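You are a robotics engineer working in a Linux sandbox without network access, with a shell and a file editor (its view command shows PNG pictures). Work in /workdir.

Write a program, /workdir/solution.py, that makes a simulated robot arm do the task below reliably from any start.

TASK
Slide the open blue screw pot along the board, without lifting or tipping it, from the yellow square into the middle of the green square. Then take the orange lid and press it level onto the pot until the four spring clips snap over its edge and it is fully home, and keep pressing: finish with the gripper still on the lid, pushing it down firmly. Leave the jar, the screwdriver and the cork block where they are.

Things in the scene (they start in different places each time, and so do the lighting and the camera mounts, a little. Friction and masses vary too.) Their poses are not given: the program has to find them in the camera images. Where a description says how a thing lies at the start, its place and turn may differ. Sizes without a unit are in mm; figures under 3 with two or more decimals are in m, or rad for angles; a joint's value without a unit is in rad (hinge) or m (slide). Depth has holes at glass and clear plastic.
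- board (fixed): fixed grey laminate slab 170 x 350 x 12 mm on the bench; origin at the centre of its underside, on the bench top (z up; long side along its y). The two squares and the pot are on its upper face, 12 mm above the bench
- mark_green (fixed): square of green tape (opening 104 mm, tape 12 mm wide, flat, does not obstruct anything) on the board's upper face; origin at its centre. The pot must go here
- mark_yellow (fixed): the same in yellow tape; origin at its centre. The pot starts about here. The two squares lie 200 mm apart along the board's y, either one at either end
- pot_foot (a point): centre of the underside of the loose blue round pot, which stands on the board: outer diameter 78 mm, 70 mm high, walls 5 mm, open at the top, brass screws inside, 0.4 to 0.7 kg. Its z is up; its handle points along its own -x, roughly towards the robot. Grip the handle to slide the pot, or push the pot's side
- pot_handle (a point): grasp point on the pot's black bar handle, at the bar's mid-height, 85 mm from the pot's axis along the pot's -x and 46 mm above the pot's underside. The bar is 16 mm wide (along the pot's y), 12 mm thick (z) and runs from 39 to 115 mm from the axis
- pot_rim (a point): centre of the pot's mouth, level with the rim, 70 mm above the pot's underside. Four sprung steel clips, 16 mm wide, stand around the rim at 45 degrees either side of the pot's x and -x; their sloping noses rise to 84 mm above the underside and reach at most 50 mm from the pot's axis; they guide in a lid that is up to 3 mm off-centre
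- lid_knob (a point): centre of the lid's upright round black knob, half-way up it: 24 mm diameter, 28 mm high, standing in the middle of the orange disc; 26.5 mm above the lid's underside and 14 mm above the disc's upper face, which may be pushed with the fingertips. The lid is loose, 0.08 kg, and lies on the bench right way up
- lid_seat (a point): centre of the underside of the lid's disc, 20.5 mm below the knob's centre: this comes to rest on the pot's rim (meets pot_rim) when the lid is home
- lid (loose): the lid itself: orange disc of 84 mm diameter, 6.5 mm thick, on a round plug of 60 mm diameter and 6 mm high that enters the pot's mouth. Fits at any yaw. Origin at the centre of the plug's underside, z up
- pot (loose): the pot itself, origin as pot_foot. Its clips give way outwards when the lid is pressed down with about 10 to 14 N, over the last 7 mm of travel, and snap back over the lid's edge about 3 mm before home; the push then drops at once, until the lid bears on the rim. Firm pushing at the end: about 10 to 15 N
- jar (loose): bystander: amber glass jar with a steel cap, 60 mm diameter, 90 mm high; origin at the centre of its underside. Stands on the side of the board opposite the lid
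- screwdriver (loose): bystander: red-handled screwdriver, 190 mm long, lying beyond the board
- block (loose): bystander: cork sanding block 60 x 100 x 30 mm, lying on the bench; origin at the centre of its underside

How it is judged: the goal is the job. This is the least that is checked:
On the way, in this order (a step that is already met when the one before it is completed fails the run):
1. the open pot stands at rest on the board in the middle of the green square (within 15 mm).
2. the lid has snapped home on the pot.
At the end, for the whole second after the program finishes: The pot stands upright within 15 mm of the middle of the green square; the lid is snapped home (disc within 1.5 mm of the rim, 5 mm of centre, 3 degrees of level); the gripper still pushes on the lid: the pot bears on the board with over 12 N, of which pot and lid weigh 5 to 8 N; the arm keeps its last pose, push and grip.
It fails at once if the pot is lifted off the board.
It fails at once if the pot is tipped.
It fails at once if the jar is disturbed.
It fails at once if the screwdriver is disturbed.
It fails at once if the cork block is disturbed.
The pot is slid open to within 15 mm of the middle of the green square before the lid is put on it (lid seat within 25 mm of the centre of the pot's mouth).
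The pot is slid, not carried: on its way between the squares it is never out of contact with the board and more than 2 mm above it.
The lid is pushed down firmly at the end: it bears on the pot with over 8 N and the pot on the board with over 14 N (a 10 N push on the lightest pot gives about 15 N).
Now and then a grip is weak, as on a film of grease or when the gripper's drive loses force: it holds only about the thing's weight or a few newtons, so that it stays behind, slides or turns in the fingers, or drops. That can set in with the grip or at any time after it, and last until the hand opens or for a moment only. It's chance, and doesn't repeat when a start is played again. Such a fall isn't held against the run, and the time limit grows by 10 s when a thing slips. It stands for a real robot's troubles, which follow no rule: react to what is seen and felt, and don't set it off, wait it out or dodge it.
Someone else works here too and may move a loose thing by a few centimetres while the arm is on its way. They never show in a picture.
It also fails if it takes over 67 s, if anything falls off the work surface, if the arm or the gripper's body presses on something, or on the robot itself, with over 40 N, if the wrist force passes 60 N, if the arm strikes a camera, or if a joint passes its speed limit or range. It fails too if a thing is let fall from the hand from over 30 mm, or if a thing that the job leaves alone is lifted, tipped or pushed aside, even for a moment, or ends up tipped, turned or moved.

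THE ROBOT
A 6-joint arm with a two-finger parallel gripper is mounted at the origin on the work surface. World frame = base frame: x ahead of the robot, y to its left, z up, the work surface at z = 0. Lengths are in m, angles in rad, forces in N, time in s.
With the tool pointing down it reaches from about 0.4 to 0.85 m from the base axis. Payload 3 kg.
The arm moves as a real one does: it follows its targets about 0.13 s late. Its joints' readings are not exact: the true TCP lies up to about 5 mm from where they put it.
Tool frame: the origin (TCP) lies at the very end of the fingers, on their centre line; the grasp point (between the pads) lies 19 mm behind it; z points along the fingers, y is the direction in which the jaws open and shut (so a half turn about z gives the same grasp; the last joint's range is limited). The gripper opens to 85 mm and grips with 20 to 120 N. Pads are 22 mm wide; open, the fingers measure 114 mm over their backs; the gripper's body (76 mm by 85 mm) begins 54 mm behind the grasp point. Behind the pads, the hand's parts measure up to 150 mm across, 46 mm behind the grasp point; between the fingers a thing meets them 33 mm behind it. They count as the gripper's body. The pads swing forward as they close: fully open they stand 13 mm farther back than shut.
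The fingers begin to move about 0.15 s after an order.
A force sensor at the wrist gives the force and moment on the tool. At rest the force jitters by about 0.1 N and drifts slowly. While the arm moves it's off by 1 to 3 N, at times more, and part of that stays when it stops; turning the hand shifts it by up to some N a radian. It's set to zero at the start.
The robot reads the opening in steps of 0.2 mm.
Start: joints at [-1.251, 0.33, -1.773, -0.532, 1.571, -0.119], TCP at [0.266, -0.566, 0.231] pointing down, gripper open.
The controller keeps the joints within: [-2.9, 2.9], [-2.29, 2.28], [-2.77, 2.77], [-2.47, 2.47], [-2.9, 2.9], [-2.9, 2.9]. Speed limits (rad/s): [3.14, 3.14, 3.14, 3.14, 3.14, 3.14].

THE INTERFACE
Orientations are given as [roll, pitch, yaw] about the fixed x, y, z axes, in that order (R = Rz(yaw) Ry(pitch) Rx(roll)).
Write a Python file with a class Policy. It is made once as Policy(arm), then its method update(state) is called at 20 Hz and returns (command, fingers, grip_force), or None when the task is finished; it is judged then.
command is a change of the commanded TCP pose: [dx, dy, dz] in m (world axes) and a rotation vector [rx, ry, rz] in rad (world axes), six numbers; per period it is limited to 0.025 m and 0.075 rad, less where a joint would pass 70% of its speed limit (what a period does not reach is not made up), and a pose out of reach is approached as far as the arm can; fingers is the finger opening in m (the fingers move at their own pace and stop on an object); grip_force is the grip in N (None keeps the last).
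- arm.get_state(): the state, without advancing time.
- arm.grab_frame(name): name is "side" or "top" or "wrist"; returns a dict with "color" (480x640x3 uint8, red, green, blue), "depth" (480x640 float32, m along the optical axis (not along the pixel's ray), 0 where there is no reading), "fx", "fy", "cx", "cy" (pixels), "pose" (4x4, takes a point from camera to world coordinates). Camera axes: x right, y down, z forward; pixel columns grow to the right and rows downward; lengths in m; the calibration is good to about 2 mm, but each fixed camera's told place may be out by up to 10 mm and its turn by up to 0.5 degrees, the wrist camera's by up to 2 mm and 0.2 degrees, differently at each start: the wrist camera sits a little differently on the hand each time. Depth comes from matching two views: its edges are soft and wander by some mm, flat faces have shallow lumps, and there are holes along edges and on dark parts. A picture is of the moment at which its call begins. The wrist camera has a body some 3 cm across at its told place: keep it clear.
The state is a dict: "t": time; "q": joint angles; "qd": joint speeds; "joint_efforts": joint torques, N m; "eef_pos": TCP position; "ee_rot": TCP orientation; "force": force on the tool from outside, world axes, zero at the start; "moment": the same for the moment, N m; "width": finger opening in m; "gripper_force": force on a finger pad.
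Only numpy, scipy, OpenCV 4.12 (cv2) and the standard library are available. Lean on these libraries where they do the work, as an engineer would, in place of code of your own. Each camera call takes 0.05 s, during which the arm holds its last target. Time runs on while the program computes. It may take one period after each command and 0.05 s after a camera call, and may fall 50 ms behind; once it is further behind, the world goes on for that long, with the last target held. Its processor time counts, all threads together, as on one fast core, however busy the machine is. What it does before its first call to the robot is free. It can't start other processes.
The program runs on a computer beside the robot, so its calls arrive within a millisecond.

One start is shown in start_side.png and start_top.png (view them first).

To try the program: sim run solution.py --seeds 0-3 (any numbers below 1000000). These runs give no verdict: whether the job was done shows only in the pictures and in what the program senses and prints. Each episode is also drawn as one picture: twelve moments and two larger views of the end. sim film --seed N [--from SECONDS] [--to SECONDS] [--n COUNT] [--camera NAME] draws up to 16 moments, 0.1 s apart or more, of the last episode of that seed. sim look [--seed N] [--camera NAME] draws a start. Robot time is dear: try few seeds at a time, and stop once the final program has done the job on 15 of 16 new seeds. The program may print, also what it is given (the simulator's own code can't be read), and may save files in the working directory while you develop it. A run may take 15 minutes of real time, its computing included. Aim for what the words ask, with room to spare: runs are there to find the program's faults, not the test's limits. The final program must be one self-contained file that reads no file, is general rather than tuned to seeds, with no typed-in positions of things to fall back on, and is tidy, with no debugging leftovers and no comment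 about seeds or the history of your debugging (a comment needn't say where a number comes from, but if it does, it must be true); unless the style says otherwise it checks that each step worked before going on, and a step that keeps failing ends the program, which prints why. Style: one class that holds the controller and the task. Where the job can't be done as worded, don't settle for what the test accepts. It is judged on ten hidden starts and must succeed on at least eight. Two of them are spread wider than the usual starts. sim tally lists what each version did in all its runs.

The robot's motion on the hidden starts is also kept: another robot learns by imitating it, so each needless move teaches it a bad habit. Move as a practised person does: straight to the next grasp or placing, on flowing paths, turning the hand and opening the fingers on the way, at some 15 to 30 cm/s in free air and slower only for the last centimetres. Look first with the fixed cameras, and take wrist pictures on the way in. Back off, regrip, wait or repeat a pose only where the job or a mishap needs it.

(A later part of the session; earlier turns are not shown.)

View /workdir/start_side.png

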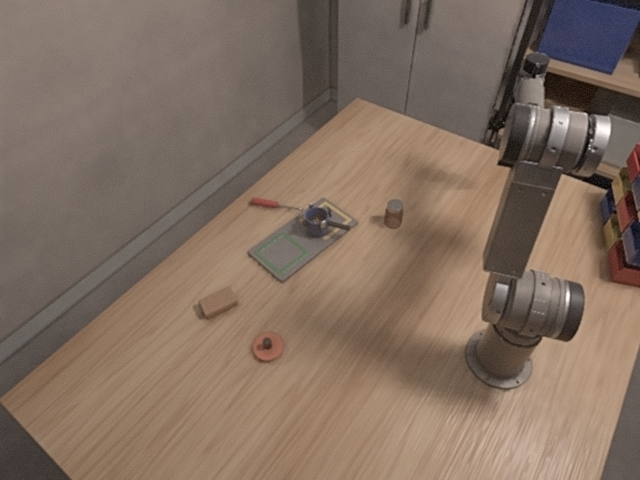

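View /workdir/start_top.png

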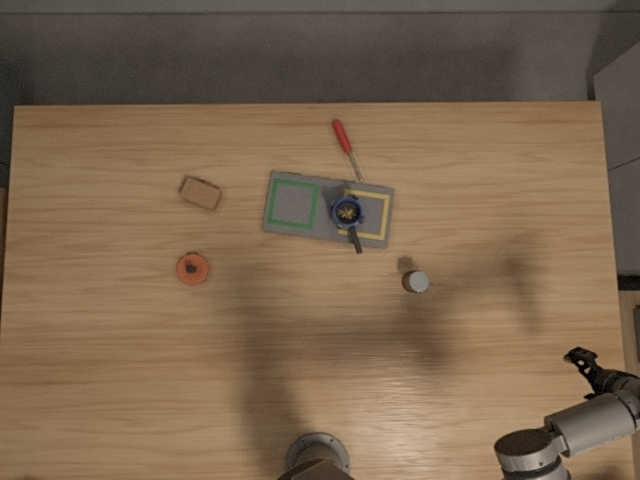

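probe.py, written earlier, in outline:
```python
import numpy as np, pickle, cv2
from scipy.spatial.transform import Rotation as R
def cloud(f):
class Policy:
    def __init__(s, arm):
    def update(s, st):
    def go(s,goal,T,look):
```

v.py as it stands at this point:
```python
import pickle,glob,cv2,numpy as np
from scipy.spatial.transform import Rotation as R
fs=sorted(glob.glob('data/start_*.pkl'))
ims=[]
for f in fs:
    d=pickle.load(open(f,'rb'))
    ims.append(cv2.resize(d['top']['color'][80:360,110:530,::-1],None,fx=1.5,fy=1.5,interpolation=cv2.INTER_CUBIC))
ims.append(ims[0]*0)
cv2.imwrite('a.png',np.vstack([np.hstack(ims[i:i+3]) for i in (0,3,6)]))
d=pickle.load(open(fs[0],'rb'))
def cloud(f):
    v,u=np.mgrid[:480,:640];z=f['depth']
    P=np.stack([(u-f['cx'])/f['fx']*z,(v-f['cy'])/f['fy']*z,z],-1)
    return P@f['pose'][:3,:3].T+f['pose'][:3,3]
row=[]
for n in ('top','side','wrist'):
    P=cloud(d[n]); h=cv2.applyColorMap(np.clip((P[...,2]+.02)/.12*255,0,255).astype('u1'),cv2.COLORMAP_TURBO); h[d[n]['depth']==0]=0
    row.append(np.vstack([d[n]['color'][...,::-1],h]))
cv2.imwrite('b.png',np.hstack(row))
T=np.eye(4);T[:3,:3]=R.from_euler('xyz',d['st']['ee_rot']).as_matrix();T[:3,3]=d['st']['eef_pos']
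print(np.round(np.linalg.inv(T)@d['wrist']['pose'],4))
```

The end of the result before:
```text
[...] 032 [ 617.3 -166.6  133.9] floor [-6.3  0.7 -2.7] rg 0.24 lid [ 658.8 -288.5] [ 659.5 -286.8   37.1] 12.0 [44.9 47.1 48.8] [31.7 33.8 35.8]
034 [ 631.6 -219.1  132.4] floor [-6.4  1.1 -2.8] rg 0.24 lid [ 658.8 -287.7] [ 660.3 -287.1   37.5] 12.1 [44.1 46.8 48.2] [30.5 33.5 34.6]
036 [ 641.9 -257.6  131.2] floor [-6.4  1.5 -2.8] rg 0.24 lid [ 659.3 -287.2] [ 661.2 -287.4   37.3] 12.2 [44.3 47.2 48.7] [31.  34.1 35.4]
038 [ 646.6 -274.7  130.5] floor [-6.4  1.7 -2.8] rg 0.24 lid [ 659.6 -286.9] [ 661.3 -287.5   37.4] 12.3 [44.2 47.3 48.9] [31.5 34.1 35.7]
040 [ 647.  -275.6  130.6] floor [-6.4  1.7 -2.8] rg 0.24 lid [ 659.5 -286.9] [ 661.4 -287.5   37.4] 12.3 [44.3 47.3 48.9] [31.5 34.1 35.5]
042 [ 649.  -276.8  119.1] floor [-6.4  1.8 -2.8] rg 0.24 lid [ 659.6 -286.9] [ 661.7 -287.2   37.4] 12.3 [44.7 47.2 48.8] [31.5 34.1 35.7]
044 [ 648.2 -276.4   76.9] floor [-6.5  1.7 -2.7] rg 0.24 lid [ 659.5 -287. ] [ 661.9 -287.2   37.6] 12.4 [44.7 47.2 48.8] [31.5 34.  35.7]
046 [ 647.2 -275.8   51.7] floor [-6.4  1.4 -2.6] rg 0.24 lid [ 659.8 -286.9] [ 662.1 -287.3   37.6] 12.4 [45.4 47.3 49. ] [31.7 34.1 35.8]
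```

```bash
cd /workdir; cat > solution.py <<'E'
"""Slide the pot into the green square by its handle, then press the lid home on it."""
from types import SimpleNamespace

import cv2
import numpy as np
from numpy.linalg import norm
from scipy.optimize import least_squares
from scipy.spatial.transform import Rotation

# Sizes of the things, in m. Heights are above the bench.
BOARD_TOP = 0.012
TAPE_HALF = 0.058           # middle of a square to the centre line of its tape
RIM_HEIGHT = BOARD_TOP + 0.070
RIM_RADIUS = 0.0365         # half-way through the wall
CLIP_HEIGHT = BOARD_TOP + 0.084
CLIP_RADIUS = 0.050
HANDLE_TOP = BOARD_TOP + 0.052
HANDLE_REACH = 0.085
HANDLE_WIDTH = 0.016
DISC_RADIUS = 0.042
DISC_THICKNESS = 0.0065
LID_THICKNESS = 0.0125      # plug and disc
KNOB_HEIGHT = 0.028
KNOB_WIDTH = 0.024

# Motion, in m, s and N.
PERIOD = 0.05
MAX_STEP, MAX_TURN = 0.0245, 0.07
RAMP = 0.45
TRAVEL_SPEED = 0.27
RISE_SPEED = 0.20
SLIDE_SPEED = 0.11
TURN_SPEED = 0.8
TRAVEL_HEIGHT = 0.125       # clears the jar and the pot's clips
OPENING = 0.048
HANDLE_GRIP, KNOB_GRIP = 35.0, 50.0
HOLD_PUSH, SNAP_PUSH = 13.0, 24.0
LOOK_INTERVAL = 0.19
ATTEMPTS = 4

UP = np.array([0.0, 0.0, 1.0])


class Policy:
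    """The task is a generator that yields once per control period.

    The hand's pose is [x, y, z, tilt about x, tilt about y, yaw]. Its path is a sum of smooth
    strokes that may overlap, so corners are rounded and corrections blend in on the way.
    """

    def __init__(self, arm):
        self.arm = arm
        self.state = arm.get_state()
        self.sent = np.r_[self.state["eef_pos"], 0.0, 0.0, self.state["ee_rot"][2]]
        self.base = self.sent.copy()
        self.strokes = []
        self.fingers, self.grip = OPENING, HANDLE_GRIP
        self.last_look = -np.inf
        self.pot = None         # centre of the mouth
        self.pot_yaw = None
        self.green = None       # x, y, yaw
        self.tape = np.empty((0, 2))
        self.lid = None         # centre of the disc's upper face
        self.lid_axis = UP
        self.job = self.task()

    def update(self, state):
        self.state = state
        try:
            next(self.job)
        except StopIteration:
            return None
        except RuntimeError as reason:
            print(f"Giving up: {reason}")
            return None
        return self.command(), self.fingers, self.grip

    # ---------------------------------------------------------------- task

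    def task(self):
        self.survey()
        for _ in range(ATTEMPTS):
            yield from self.move_pot()
            if (yield from self.close_pot()):
                return
        raise RuntimeError("the pot does not stay in the green square")

    def survey(self):
        """First, rough places from the fixed cameras."""
        for name in ("top", "side"):
            view = self.look(name)
            if self.pot_yaw is None:
                self.see_pot(view)
            if self.green is None:
                self.see_green(view)
            if self.lid is None:
                self.see_lid(view)
            missing = [thing for thing, found in (("pot", self.pot_yaw), ("lid", self.lid),
                                                  ("green square", self.green)) if found is None]
            if not missing:
                return
        raise RuntimeError("cannot see the " + ", ".join(missing))

    def pot_error(self):
        return norm(self.pot[:2] - self.green[:2])

    def move_pot(self):
        for _ in range(ATTEMPTS):
            if (yield from self.grip_handle()):
                yield from self.slide()
            yield from self.release()
            self.see_pot(self.look("wrist"))
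            if self.pot_error() < 0.006:
                return
            print(f"Pot is {self.pot_error() * 1000:.0f} mm from the middle: gripping again")
        raise RuntimeError("could not slide the pot into the green square")

    def grip_handle(self):
        def grasp(view):
            if view is not None:
                self.see_green(view)
                if not self.see_pot(view):
                    return None
            along = np.array([np.cos(self.pot_yaw), np.sin(self.pot_yaw)])
            height = self.pot[2] - RIM_HEIGHT + HANDLE_TOP - 0.021
            return np.r_[self.pot[:2] - HANDLE_REACH * along, height, 0.0, 0.0, self.pot_yaw]

        if not (yield from self.reach(grasp, clearance=0.035)):
            return False
        return (yield from self.close_on(HANDLE_WIDTH, HANDLE_GRIP))

    def slide(self):
        """Steer the pot, as the wrist camera sees it, to the middle; stop if it slips."""
        self.see_pot(self.look("wrist"))
        first = self.pot[:2] - self.state["eef_pos"][:2]
        self.stroke(self.shift(xy=self.green[:2] - first - self.goal()[:2]), SLIDE_SPEED)
        while self.time_left() > -0.2:
            if self.look_due():
                view = self.look("wrist")
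                self.see_green(view)
                if self.see_pot(view):
                    held = self.pot[:2] - view.tcp[:2]
                    if norm(held - first) > 0.012:
                        print("The handle slips in the fingers")
                        yield from self.stop()
                        return
                    miss = self.green[:2] - held - self.goal()[:2]
                    if norm(miss) > 0.002:
                        self.stroke(self.shift(xy=miss), SLIDE_SPEED)
            yield

    def close_pot(self):
        """Fetch the lid and press it home. False if the pot has to be slid again first."""
        for _ in range(ATTEMPTS + 1):
            if (yield from self.grip_lid()):
                spot = self.goal()
                if (yield from self.carry()):
                    if self.pot_error() > 0.011:
                        print("The pot has been moved: putting the lid back")
                        yield from self.put_back(spot)
                        return False
                    if (yield from self.press()):
                        return True
            yield from self.release()
            yield from self.search_lid()
        raise RuntimeError("could not get the lid onto the pot")

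    def grip_lid(self):
        """Take the knob with the fingertips on the disc, so that they can push it later."""
        yaw = self.goal()[5]

        def grasp(view):
            if view is not None:
                if norm(view.tcp[:2] - self.pot[:2]) < 0.11:
                    self.see_pot(view, coverage=0.7)
                if not self.see_lid(view):
                    return None
            tilt = np.cross(UP, self.lid_axis)[:2]
            return np.r_[self.lid + 0.003 * self.lid_axis, tilt * (norm(tilt) > 0.05), yaw]

        if not (yield from self.reach(grasp, clearance=0.045)):
            return False
        self.fingers = KNOB_WIDTH + 0.007
        yield from self.touch_down(0.008)
        return (yield from self.close_on(KNOB_WIDTH, KNOB_GRIP))

    def lid_in_hand(self, view):
        """The lid's centre and axis in the tool frame, or None if it is not seen there."""
        if not self.see_lid(view):
            return None
        offset = view.rot.T @ (self.lid - view.tcp)
        if norm(offset[:2]) > 0.016 or offset[2] > KNOB_HEIGHT:
            return None
        return offset, view.rot.T @ self.lid_axis

    def lid_pose(self, held, height):
        """The hand's pose that puts the lid level, its seat `height` above the rim."""
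        offset, axis = held
        pose = np.r_[np.zeros(5), self.goal()[5]]
        tilt = np.cross(self.rotation(pose).apply(axis), UP)[:2]
        if norm(tilt) > 0.025:
            pose[3:5] = tilt
        pose[:3] = self.pot + (height + DISC_THICKNESS) * UP - self.rotation(pose).apply(offset)
        return pose

    def carry(self):
        """Bring the lid to just above the clips. False if it is lost on the way."""
        held = self.lid_in_hand(self.look("wrist"))
        if held is None:
            return False
        hover = CLIP_HEIGHT - RIM_HEIGHT + 0.002
        drop = self.shift(z=-0.020)
        path = self.lid_pose(held, hover) - drop - self.goal()
        rise = self.shift(z=path[2])
        across = path - rise
        distance = norm(across[:2])
        free = distance - DISC_RADIUS - CLIP_RADIUS - 0.015
        delay = max(self.time_to(rise, RISE_SPEED, 0.025),
                    self.time_to(rise, RISE_SPEED, path[2] - 0.008)
                    - self.time_to(across, TRAVEL_SPEED, free))
        self.stroke(rise, RISE_SPEED)
        self.stroke(across, TRAVEL_SPEED, delay)
        lowering = False
        while self.time_left() > -0.15:
            if self.state["width"] < KNOB_WIDTH - 0.008:
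                print("The lid slipped out of the fingers")
                yield from self.stop()
                return False
            if self.look_due():
                view = self.look("wrist")
                self.see_pot(view, coverage=0.35, ignore=0.004)
                held = self.lid_in_hand(view) or held
                miss = self.lid_pose(held, hover) - (0 if lowering else drop) - self.goal()
                if norm(miss[:3]) > 0.0007 or norm(miss[3:]) > 0.02:
                    self.stroke(miss, TRAVEL_SPEED)
            if not lowering and self.time_left() < 0.25:
                self.stroke(drop, RISE_SPEED)
                lowering = True
            yield
        return True

    def press(self):
        """Push the lid through the clips, then settle on a steady push. False if it jams."""
        zero = yield from self.tare()
        start = self.state["t"]
        while self.state["t"] < start + 6:
            force = self.state["force"] - zero
            if self.look_due():
                self.see_lid(self.look("wrist"))
            self.base[2] -= PERIOD * np.clip(0.002 * (18 - force[2]), -0.01, 0.010)
            if force[2] > 17: break
            yield
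        for _ in range(30):
            force = self.state["force"] - zero
            self.base[2] -= PERIOD * np.clip(0.0003 * (13 - force[2]), -0.01, 0.010)
            yield
        for _ in range(30):
            yield
        self.see_lid(self.look("wrist"))
        return True

    def put_back(self, spot):
        pass

    def search_lid(self):
        yield

    # ---------------------------------------------------------------- skills

    def reach(self, grasp, clearance):
        """Fly to a grasp pose that `grasp(view)` refines from wrist pictures on the way.

        The last `clearance` of height is covered straight down. False if the thing was not seen.
        """
        seen = False
        for _ in range(ATTEMPTS):
            target = grasp(None)
            here = self.goal()
            across = target - here
            across[2] = 0.0
            top = target[2] + clearance
            if norm(across[:2]) > 0.04:
                top = max(top, TRAVEL_HEIGHT)
            if here[2] < top:
                rise = self.shift(z=top - here[2])
                self.stroke(rise, RISE_SPEED)
                self.stroke(across, TRAVEL_SPEED, self.time_to(rise, RISE_SPEED, rise[2] - 0.04))
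            else:
                across[2] = top - here[2] if norm(across[:2]) > 0.04 else 0.0
                self.stroke(across, TRAVEL_SPEED)

            descending = False
            while not descending or self.time_left() > -0.1:
                if self.look_due() and self.look_useful(target):
                    better = grasp(self.look("wrist"))
                    if better is not None:
                        seen = True
                        miss = better - target
                        if descending and norm(miss[:2]) > 0.008:
                            yield from self.stop()
                            break
                        if norm(miss[:3]) > 0.0012 or norm(miss[3:]) > 0.02:
                            self.stroke(miss, TRAVEL_SPEED)
                            target = better
                if not descending:
                    descent = self.shift(z=target[2] - self.goal()[2])
                    lead = self.time_to(descent, RISE_SPEED, -descent[2] - clearance)
                    if self.time_left(least=0.004) <= lead + 0.1:
                        if seen:
                            self.stroke(descent, RISE_SPEED)
                            descending = True
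                        elif self.time_left() < -0.5:
                            return False
                yield
            else:
                return True
        return False

    def look_useful(self, target):
        tcp = self.state["eef_pos"]
        return norm(tcp[:2] - target[:2]) < 0.25 or norm(tcp[:2] - self.pot[:2]) < 0.11

    def tare(self):
        readings = []
        for _ in range(3):
            readings.append(self.state["force"])
            yield
        return np.mean(readings, axis=0)

    def touch_down(self, limit):
        """Creep down until the hand feels a light touch."""
        zero = self.state["force"][2]
        lowest = self.base[2] - limit
        while self.state["force"][2] - zero < 2.0 and self.base[2] > lowest:
            self.base[2] -= 0.012 * PERIOD
            yield

    def close_on(self, width, grip):
        """Close the fingers; True if they come to rest on a thing of this width."""
        self.fingers, self.grip = 0.0, grip
        start, last = self.state["t"], np.inf
        while self.state["t"] < start + 1.5:
            now = self.state["width"]
            if self.state["t"] > start + 0.25 and abs(now - last) < 0.0003:
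                break
            last = now
            yield
        return abs(self.state["width"] - width) < 0.005

    def release(self):
        self.fingers = OPENING
        start = self.state["t"]
        while self.state["width"] < 0.032 and self.state["t"] < start + 1.0:
            yield

    # ---------------------------------------------------------------- motion

    @staticmethod
    def rotation(pose):
        return (Rotation.from_rotvec([pose[3], pose[4], 0.0])
                * Rotation.from_euler("xyz", [np.pi, 0.0, pose[5]]))

    @staticmethod
    def shift(xy=(0.0, 0.0), z=0.0):
        return np.r_[xy, z, 0.0, 0.0, 0.0]

    @staticmethod
    def timing(delta, speed):
        """Duration of a stroke, and of each of its two speed ramps."""
        cruise = max(norm(delta[:3]) / speed, norm(delta[3:]) / TURN_SPEED)
        ramp = np.clip(np.sqrt(cruise * RAMP), 0.15, RAMP)
        return max(cruise, ramp) + ramp, ramp

    @staticmethod
    def progress(t, duration, ramp):
        """Share of a stroke done after t: half-cosine speed ramps around a steady speed."""
        def run(t):
            u = np.clip(t, 0.0, ramp)
            return (u - ramp / np.pi * np.sin(np.pi * u / ramp)) / 2 + np.maximum(t - ramp, 0.0)
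        return (run(t) - run(t - duration + ramp)) / (duration - ramp)

    def time_to(self, delta, speed, distance):
        """Time that a stroke takes to cover a distance."""
        duration, ramp = self.timing(delta, speed)
        times = np.linspace(0.0, duration, 40)
        return np.interp(distance, norm(delta[:3]) * self.progress(times, duration, ramp), times)

    def now(self):
        return max(self.state["t"], self.last_look + PERIOD)

    def stroke(self, delta, speed, delay=0.0):
        self.strokes.append((delta, self.now() + delay, *self.timing(delta, speed)))

    def pose_at(self, t):
        return self.base + sum(delta * self.progress(t - start, duration, ramp)
                               for delta, start, duration, ramp in self.strokes if t > start)

    def goal(self):
        return self.base + sum(delta for delta, *_ in self.strokes)

    def time_left(self, least=0.0):
        """Time until the strokes of at least this size are over; negative afterwards."""
        return max((start + duration for delta, start, duration, _ in self.strokes
                    if norm(delta) >= least), default=-np.inf) - self.now()

    def stop(self):
        """Drop the rest of the path and brake smoothly."""
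        step = self.pose_at(self.now() + PERIOD) - self.pose_at(self.now())
        self.base, self.strokes = self.sent.copy(), []
        for share in (0.75, 0.5, 0.25, 0.0):
            self.base = self.base + share * step
            yield

    def command(self):
        now = self.now()
        over = [stroke for stroke in self.strokes if stroke[1] + stroke[2] < now - 1.0]
        self.base = self.base + sum(delta for delta, *_ in over)
        self.strokes = [stroke for stroke in self.strokes if stroke[1] + stroke[2] >= now - 1.0]
        step = self.pose_at(now + PERIOD) - self.sent
        step /= max(1.0, norm(step[:3]) / MAX_STEP, norm(step[3:]) / MAX_TURN)
        turn = self.rotation(self.sent + step) * self.rotation(self.sent).inv()
        self.sent = self.sent + step
        return np.r_[step[:3], turn.as_rotvec()]

    # ---------------------------------------------------------------- vision

    def look_due(self):
        return self.state["t"] - self.last_look > LOOK_INTERVAL

    def look(self, name):
        """A picture as points over the bench, with their heights and log colour ratios."""
        state = self.arm.get_state()
        frame = self.arm.grab_frame(name)
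        self.last_look = state["t"]
        close = name == "wrist"
        step = 2 if close else 1
        depth = frame["depth"][::step, ::step]
        rows, cols = np.indices(depth.shape, dtype=np.float32) * step
        points = np.stack([(cols - frame["cx"]) / frame["fx"] * depth,
                           (rows - frame["cy"]) / frame["fy"] * depth, depth], axis=-1)
        points = cv2.transform(points.astype(np.float32), frame["pose"][:3])
        keep = ((depth > 0) & (np.abs(points[..., 0] - 0.6) < 0.35)
                & (np.abs(points[..., 1]) < 0.6) & (np.abs(points[..., 2] - 0.07) < 0.1))
        points = points[keep]
        colour = cv2.GaussianBlur(frame["color"], (3, 3), 0)[::step, ::step][keep]
        red, green, blue = np.log(colour.astype(np.float32) + 4.0).T

        wood = np.flatnonzero((red - blue > 0.25) & (np.abs(points[:, 2]) < 0.03))[::11]
        bench, redness = np.zeros(3), 0.0
        if len(wood) > 100:
            redness = np.median((red - green)[wood])
            basis, z = np.c_[points[wood, :2], np.ones(len(wood))], points[wood, 2]
            bench[2] = np.median(z)
            for band in (0.004, 0.002) if close else (0.012, 0.006):
                flat = np.abs(basis @ bench - z) < band
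                bench = np.linalg.lstsq(basis[flat], z[flat], rcond=None)[0]
        return SimpleNamespace(
            close=close, points=points, bench=bench, tcp=state["eef_pos"],
            rot=Rotation.from_euler("xyz", state["ee_rot"]).as_matrix(),
            height=points[:, 2] - points[:, :2] @ bench[:2] - bench[2],
            blue=blue - red > 0.12,
            green=green - np.maximum(red, blue) > 0.10,
            orange=(red - green > redness + 0.14) & (green - blue > 0.10))

    @staticmethod
    def find_ring(xy, inner, outer):
        """Centre of the ring that the points fill best, and the share of it that they fill."""
        cell = 0.004
        reach = int(np.ceil(outer / cell))
        corner = xy.min(axis=0) - reach * cell
        index = np.rint((xy - corner) / cell).astype(int)
        grid = np.zeros(index.max(axis=0) + reach + 1, np.float32)
        grid[tuple(index.T)] = 1.0
        radius = cell * np.hypot(*np.mgrid[-reach:reach + 1, -reach:reach + 1])
        ring = ((radius >= inner) & (radius <= outer)).astype(np.float32)
        fill = cv2.filter2D(grid, -1, ring / ring.sum(), borderType=cv2.BORDER_CONSTANT)
        return corner + cell * np.array(np.unravel_index(fill.argmax(), fill.shape)), fill.max()

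    def see_pot(self, view, coverage=0.4, ignore=0.0):
        """Update the pot from its rim and handle; changes under `ignore` are left out."""
        band = 0.003 if view.close else 0.022
        xy = view.points[view.blue & (np.abs(view.height - RIM_HEIGHT) < band), :2].astype(float)
        if len(xy) < 25:
            return False
        centre, _ = self.find_ring(xy, RIM_RADIUS - 0.004, RIM_RADIUS + 0.004)
        xy = xy[np.abs(norm(xy - centre, axis=1) - RIM_RADIUS) < 0.008]
        centre = least_squares(lambda c: norm(xy - c, axis=1) - RIM_RADIUS, centre,
                               loss="soft_l1", f_scale=0.002).x
        sectors = np.histogram(np.arctan2(*(xy - centre).T), 24, (-np.pi, np.pi))[0]
        if np.mean(sectors > (5 if view.close else 0)) < coverage:
            return False
        if self.pot is None or norm(centre - self.pot[:2]) >= ignore:
            floor = view.bench @ [*centre, 1.0] if view.close else 0.0
            self.pot = np.r_[centre, floor + RIM_HEIGHT]

        band = 0.003 if view.close else 0.015
        bar = centre - view.points[np.abs(view.height - HANDLE_TOP) < band, :2]
        bar = bar[np.abs(norm(bar, axis=1) - 0.087) < 0.025]
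        if len(bar) > (100 if view.close else 20):
            angles = np.arctan2(bar[:, 1], bar[:, 0])
            counts, edges = np.histogram(angles, 63, (-np.pi, np.pi))
            yaw = edges[np.convolve(counts, [1, 2, 1], "same").argmax()] + 0.05
            for _ in range(3):
                yaw = angles[np.abs(angles - yaw) < 0.17].mean()
            self.pot_yaw = yaw
        return True

    def see_green(self, view):
        """Fit the square to its tape. Wrist pictures show parts of it, so they are pooled."""
        band = 0.004 if view.close else 0.015
        xy = view.points[view.green & (np.abs(view.height - BOARD_TOP) < band), :2]
        if len(xy) < 60:
            return
        if view.close:
            cells = np.rint(np.r_[self.tape, xy] / 0.003)
            xy = self.tape = 0.003 * cells[np.unique(cells @ [1e4, 1.0], return_index=True)[1]]
            guess = self.green
        else:
            xy = xy[norm(xy - np.median(xy, axis=0), axis=1) < 0.15]
            centre, _, angle = cv2.minAreaRect(xy)
            guess = np.r_[centre, np.radians(angle)]

        def misfit(square):
            cos, sin = np.cos(square[2]), np.sin(square[2])
            local = (xy - square[:2]) @ [[cos, -sin], [sin, cos]]
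            return np.r_[np.abs(local).max(axis=1) - TAPE_HALF, (square - guess) * [2.0, 2.0, 1.0]]

        self.green = least_squares(misfit, guess, loss="soft_l1", f_scale=0.006, max_nfev=8).x

    def see_lid(self, view):
        """Update the lid: roughly from the disc, from close by with its tilt and its knob."""
        chosen = view.orange & (view.height > 0.004)
        disc = view.points[chosen].astype(float)
        if len(disc) < 80:
            return False
        centre, fill = self.find_ring(disc[:, :2], KNOB_WIDTH / 2, DISC_RADIUS)
        if fill < 0.3:
            return False
        inside = norm(disc[:, :2] - centre, axis=1) < DISC_RADIUS + 0.006
        if not view.close:
            self.lid = np.r_[centre, max(np.median(view.height[chosen][inside]), LID_THICKNESS)]
            self.lid_axis = UP
            return True

        face = disc = disc[inside]
        for band in (0.004, 0.002, 0.001):
            middle = face.mean(axis=0)
            axis = np.linalg.eigh(np.cov(face.T))[1][:, 0]
            axis *= np.sign(axis[2])
            face = disc[np.abs((disc - middle) @ axis) < band]
            if len(face) < 80:
                return False
        middle += np.r_[centre - middle[:2], -(centre - middle[:2]) @ axis[:2] / axis[2]]
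        above = (view.points - middle) @ axis
        level = np.abs(above - KNOB_HEIGHT) < 0.002
        knob = view.points[level] - np.outer(above[level], axis)
        for radius in (0.025, 0.018, 0.014, 0.013):
            near = norm(knob - middle, axis=1) < radius
            if near.sum() < 60:
                return False
            middle = knob[near].mean(axis=0)
        self.lid, self.lid_axis = middle, axis
        return True
E
cat > devtail.py <<'E'

import pickle, time, os
_P=Policy
class Policy(_P):
    def __init__(s, arm):
        s.L=[]; s.F=[]; s.E=[]; s.cpu=[]
        class A:
            def get_state(_): return arm.get_state()
            def grab_frame(_,n):
                st=arm.get_state(); f=arm.grab_frame(n); s.F.append(dict(f,st=st,name=n,ph=s.phase())); return f
        _P.__init__(s,A()); s.ph=''; s.stack=''
    def phase(s): return s.stack
    def see_pot(s,v,**k):
        r=_P.see_pot(s,v,**k)
        if r: s.E.append((s.last_look,'pot',s.pot*1e3,np.degrees(s.pot_yaw),s.green*1e3 if s.green is not None else 0, 'rim',1e3*np.percentile(v.height[v.blue&(v.height>.06)],80)))
        return r
    def see_lid(s,v):
        r=_P.see_lid(s,v)
        s.E.append((s.last_look,'lid',s.lid*1e3,s.lid_axis[:2]*57.3,'tool',1e3*v.rot.T@(s.lid-v.tcp),'h',1e3*(s.lid[2]-v.bench@[*s.lid[:2],1])) if r else (s.last_look,'nolid'))
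        return r
    def update(s,st):
        t=time.process_time(); r=_P.update(s,st); s.cpu.append(time.process_time()-t)
        g=s.job; n=[]
        while g is not None and getattr(g,'gi_frame',None): n.append(g.__name__); g=g.gi_yieldfrom
        s.stack='/'.join(n[2:])
        s.L.append((s.stack,st,s.sent.copy()))
        if r is None:
            tag='%03d'%(abs(s.F[0]['pose'][:3,3].sum()*1e6)%1000)
            ph=[];last=None
            for p,x,_ in s.L:
                if p!=last: ph.append('%s@%.1f'%(p.split('/')[-1],x['t'])); last=p
            print('tag',tag,' '.join(ph),'cpu max %.3f'%max(s.cpu[1:]))
            pickle.dump((s.L,s.E),open('data/run%s.log'%tag,'wb'))
            if SAVE:
                for i,f in enumerate(s.F): pickle.dump(f,open('data/run%s_%03d.pkl'%(tag,i),'wb'))
        return r
E
cat > mk.sh <<'E'
#!/bin/bash
(cat solution.py; echo "SAVE=${1:-0}"; cat devtail.py; [ -n "$2" ] && cat $2) > dev.py; true
E
chmod +x mk.sh
cat > lg.py <<'E'
import pickle,sys,numpy as np
np.set_printoptions(precision=1,suppress=True,linewidth=200,floatmode='fixed')
L,E=pickle.load(open('data/run%s.log'%sys.argv[1],'rb'))
a,b=float(sys.argv[2]),float(sys.argv[3]); k=int(sys.argv[4]) if len(sys.argv)>4 else 1
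rows=[(s['t'],0,'%.2f %s cmd %s pos %s F %s w %.1f g %.0f'%(s['t'],p.split('/')[-1],c[:3]*1e3,s['eef_pos']*1e3,s['force'],s['width']*1e3,s['gripper_force'])) for p,s,c in L[::k]]
rows+=[(e[0],1,'      '+' '.join('%.2f'%x if isinstance(x,(float,np.floating)) else str(x) for x in e)) for e in E]
for t,_,r in sorted(rows,key=lambda r:r[:2]):
    if a<=t<=b: print(r)
E
cat > off.py <<'E'
import pickle,glob,numpy as np,time
np.set_printoptions(precision=1,suppress=True,linewidth=200)
from solution import *
class A:
    def get_state(s): return s.st
    def grab_frame(s,n): return s.d[n]
for fn in sorted(glob.glob('data/start_*.pkl')):
    a=A(); a.d=pickle.load(open(fn,'rb')); a.st=a.d['st']
    for n in ('top','side'):
        p=Policy(a); t=time.time(); v=p.look(n); p.see_pot(v);p.see_green(v);p.see_lid(v)
        f=lambda x,k=1e3: None if x is None else x*k
        print(n,f(p.pot),f(p.pot_yaw,57.3),f(p.green),f(p.lid),'%.3f'%(time.time()-t))
E
python3 off.py
```

```text
top [635.2  47.9  82. ] -10.733108570035586 [ 589.   -23.1 1405.4] [ 651.7 -284.6   12.5] 0.059
side [639.3  58.1  82. ] -10.42260111977637 [ 594.2  -14.4 1390.8] [ 657.5 -275.5   12.6] 0.036
top [622.3  20.   82. ] -19.23547498563663 [ 623.  -189.4   25.6] [624.1 330.   13.6] 0.044
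side [623.9  28.1  82. ] -18.376710077451026 [ 622.6 -184.8   36.3] [625.5 333.3  12.5] 0.031
top [628.7  35.1  82. ] 15.096472207962643 [ 602.1 -153.3 1371.2] [ 498.9 -344.8   12.7] 0.041
side [616.5  39.5  82. ] 15.553932448092183 [ 591.5 -152.2 1373.2] [ 491.8 -340.3   13.5] 0.034
top [551.1 -42.8  82. ] -30.65372653095387 [ 590.1 -163.8  177.2] [579.6 339.9  12.5] 0.053
side [555.7 -56.2  82. ] -31.753968187365704 [ 595.1 -178.9  196.2] [587.7 319.6  12.5] 0.032
top [649.7 102.3  82. ] 3.271914238544676 [ 637.9  -99.2 1392.9] [ 622.3 -256.6   12.5] 0.043
side [648.2  99.7  82. ] 3.4477036674272443 [ 638.1 -104.  1387.3] [ 624.1 -258.1   12.9] 0.037
top None None [ 689.8   55.7 1528.2] [ 585.5 -397.1   12.5] 0.038
side [ 708.  -108.8   82. ] -25.63355391267287 [ 695.9   61.5 1512. ] [ 587.7 -387.    13.6] 0.034
top [499.8 -26.6  82. ] 24.512796927073854 [ 505.7 -133.1 1467.5] [ 589.6 -405.4   12.5] 0.048
side None None [ 504.4 -119.9 1488.4] [ 589.2 -394.6   15.1] 0.037
top [533.8 -44.7  82. ] -2.6410365969713876 [ 572.6   33.8 1473.9] [492.  395.   12.5] 0.050
side [535.9 -39.6  82. ] -3.0915581941898376 [ 572.4   38.6 1493.3] [488.1 398.1  13.1] 0.035
```

```bash
cd /workdir; cat > v5.py <<'E'
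import pickle,glob,cv2,numpy as np
np.set_printoptions(precision=2,suppress=True,linewidth=200)
from probe import cloud
C=[(635,48),(622,20),(629,35),(551,-43),(650,102),(705,-112),(500,-27),(534,-45)]
ims=[]
for fn,c in zip(sorted(glob.glob('data/start_*.pkl')),C):
  d=pickle.load(open(fn,'rb'))
  for n in ('top','side'):
    f=d[n];P=cloud(f);r,g,b=np.log(cv2.GaussianBlur(f['color'],(3,3),0).astype('f4')+4).transpose(2,0,1)
    rr=np.linalg.norm(P[...,:2]-np.array(c)/1e3,axis=-1); wood=(rr<.4)&(abs(P[...,2])<.03)&(r-b>.25)
    h=P[...,2]-np.median(P[wood][:,2])
    rim=(abs(rr-.0365)<.005)&(h>.06)&(h<.1); board=(rr<.2)&(abs(h-.012)<.004)&(r-b<.25)
    print(n,'wood',np.median((b-r)[wood]),'board',np.percentile((b-r)[board],[50,99]),'rim',np.percentile((b-r)[rim],[10,50,90]),rim.sum())
    if n=='top':
        v,u=np.argwhere(rim).mean(0).astype(int); ims.append(cv2.resize(f['color'][v-30:v+50,u-30:u+30,::-1],None,fx=4,fy=4))
cv2.imwrite('a.png',np.hstack(ims))
E
python3 v5.py
```

```text
top wood -0.5245247 board [-0.09 -0.02] rim [0.03 0.19 0.28] 217
side wood -0.3877654 board [-0.06  0.01] rim [-0.02  0.18  0.49] 137
top wood -0.490623 board [-0.05  0.01] rim [-0.01  0.19  0.3 ] 247
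side wood -0.3677249 board [-0.03  0.  ] rim [-0.04  0.18  0.55] 178
top wood -0.4936576 board [-0.05  0.03] rim [0.09 0.27 0.38] 246
side wood -0.39280653 board [-0.05  0.12] rim [-0.15  0.31  0.53] 85
top wood -0.51309586 board [-0.09 -0.02] rim [0.09 0.22 0.28] 231
side wood -0.3923068 board [-0.07  0.09] rim [-0.03  0.25  0.44] 82
top wood -0.517056 board [-0.06  0.  ] rim [-0.01  0.21  0.38] 246
side wood -0.39033604 board [-0.08 -0.06] rim [-0.14  0.07  0.2 ] 253
top wood -0.4993968 board [-0.11 -0.07] rim [-0.1   0.01  0.06] 174
side wood -0.40546513 board [-0.08 -0.03] rim [-0.07  0.27  0.47] 191
top wood -0.51082563 board [-0.04  0.04] rim [0.07 0.21 0.29] 214
side wood -0.3807726 board [-0.07 -0.03] rim [-0.11  0.01  0.08] 91
top wood -0.45895386 board [-0.05  0.03] rim [0.16 0.26 0.34] 212
side wood -0.352077 board [-0.04  0.12] rim [0.04 0.32 0.54] 184
```

```bash
cd /workdir; python3 - <<'E'
s=open('solution.py').read()
a=s.index("        band = 0.003 if view.close else 0.022"); b=s.index("        sectors = ")
s=s[:a]+'''        band = 0.003 if view.close else 0.017
        xy = view.points[~view.orange & (np.abs(view.height - RIM_HEIGHT) < band), :2].astype(float)
        if view.close:
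            xy = xy[norm(xy - self.pot[:2], axis=1) < 0.11]
        if len(xy) < 25:
            return False
        centre, _ = self.find_ring(xy, RIM_RADIUS - 0.004, RIM_RADIUS + 0.004)
        for gate in (0.007, 0.004):
            rim = xy[np.abs(norm(xy - centre, axis=1) - RIM_RADIUS) < gate]
            if len(rim) < 25:
                return False
            centre = least_squares(lambda c: norm(rim - c, axis=1) - RIM_RADIUS, centre,
                                   loss="soft_l1", f_scale=0.002).x
'''+s[b:]
s=s.replace("np.arctan2(*(xy - centre).T)","np.arctan2(*(rim - centre).T)").replace("            blue=blue - red > 0.12,\n","")
s=s.replace("self.see_pot(view)\n            if self.green","self.see_pot(view, coverage=0.7)\n            if self.green")
open('solution.py','w').write(s)
s=open('devtail.py').read()
s=s.replace("v.blue&(v.height>.06)],80)","(abs(np.linalg.norm(v.points[:,:2]-s.pot[:2],axis=1)-.0365)<.001)&(abs(v.height-.082)<.008)],50)")
open('devtail.py','w').write(s)
E
python3 off.py; ./mk.sh 1; sim run dev.py --seeds 0
```

```text
top [635.   47.5  82. ] -11.079703862208241 [ 589.   -23.1 1405.4] [ 651.7 -284.6   12.5] 0.057
side [640.6  58.4  82. ] -10.090428895443175 [ 594.2  -14.4 1390.8] [ 657.5 -275.5   12.6] 0.039
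top [621.8  19.4  82. ] -19.680892644923343 [ 623.  -189.4   25.6] [624.1 330.   13.6] 0.044
side [624.1  28.9  82. ] -17.949957501140346 [ 622.6 -184.8   36.3] [625.5 333.3  12.5] 0.035
top [628.3  35.6  82. ] 15.483792193684026 [ 602.1 -153.3 1371.2] [ 498.9 -344.8   12.7] 0.045
side [616.9  40.5  82. ] 16.002022760704513 [ 591.5 -152.2 1373.2] [ 491.8 -340.3   13.5] 0.032
top [550.7 -42.8  82. ] -30.782091282586947 [ 590.1 -163.8  177.2] [579.6 339.9  12.5] 0.046
side [555.5 -56.3  82. ] -31.883266627688926 [ 595.1 -178.9  196.2] [587.7 319.6  12.5] 0.035
top [648.9 102.1  82. ] 3.0880280950837995 [ 637.9  -99.2 1392.9] [ 622.3 -256.6   12.5] 0.039
side [649.   99.4  82. ] 3.4344595127916775 [ 638.1 -104.  1387.3] [ 624.1 -258.1   12.9] 0.038
top [ 703.6 -118.6   82. ] -26.727204362967747 [ 689.8   55.7 1528.2] [ 585.5 -397.1   12.5] 0.055
side [ 709.  -108.8   82. ] -25.33319496898066 [ 695.9   61.5 1512. ] [ 587.7 -387.    13.6] 0.041
top [499.5 -26.5  82. ] 24.67609949601207 [ 505.7 -133.1 1467.5] [ 589.6 -405.4   12.5] 0.052
side [502.1 -13.1  82. ] 22.68834912699897 [ 504.4 -119.9 1488.4] [ 589.2 -394.6   15.1] 0.038
top [533.4 -44.8  82. ] -2.6843519956459514 [ 572.6   33.8 1473.9] [492.  395.   12.5] 0.048
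side [536.2 -39.5  82. ] -2.9913815638655157 [ 572.4   38.6 1493.3] [488.1 398.1  13.1] 0.041
seed 0: ran (29.7 s, 0.15 s of it while the program computed)
  peaks (forces smoothed over 0.04 s; joint_speed as a share of its limit): {'wrist_N': 30.98, 'joint_speed': 0.25}
  printed:
    tag 010 reach@0.0 close_on@3.6 slide@4.0 release@6.5 reach@6.8 stop@9.7 reach@9.9 touch_down@12.0 close_on@12.3 release@12.7 search_lid@12.9 reach@13.0 touch_down@19.8 close_on@20.3 carry@20.6 tare@22.9 press@23.1 @28.2 cpu max 0.060
seed 0 drawn, picture: /workdir/pics/film_15_0.png
1 run
```

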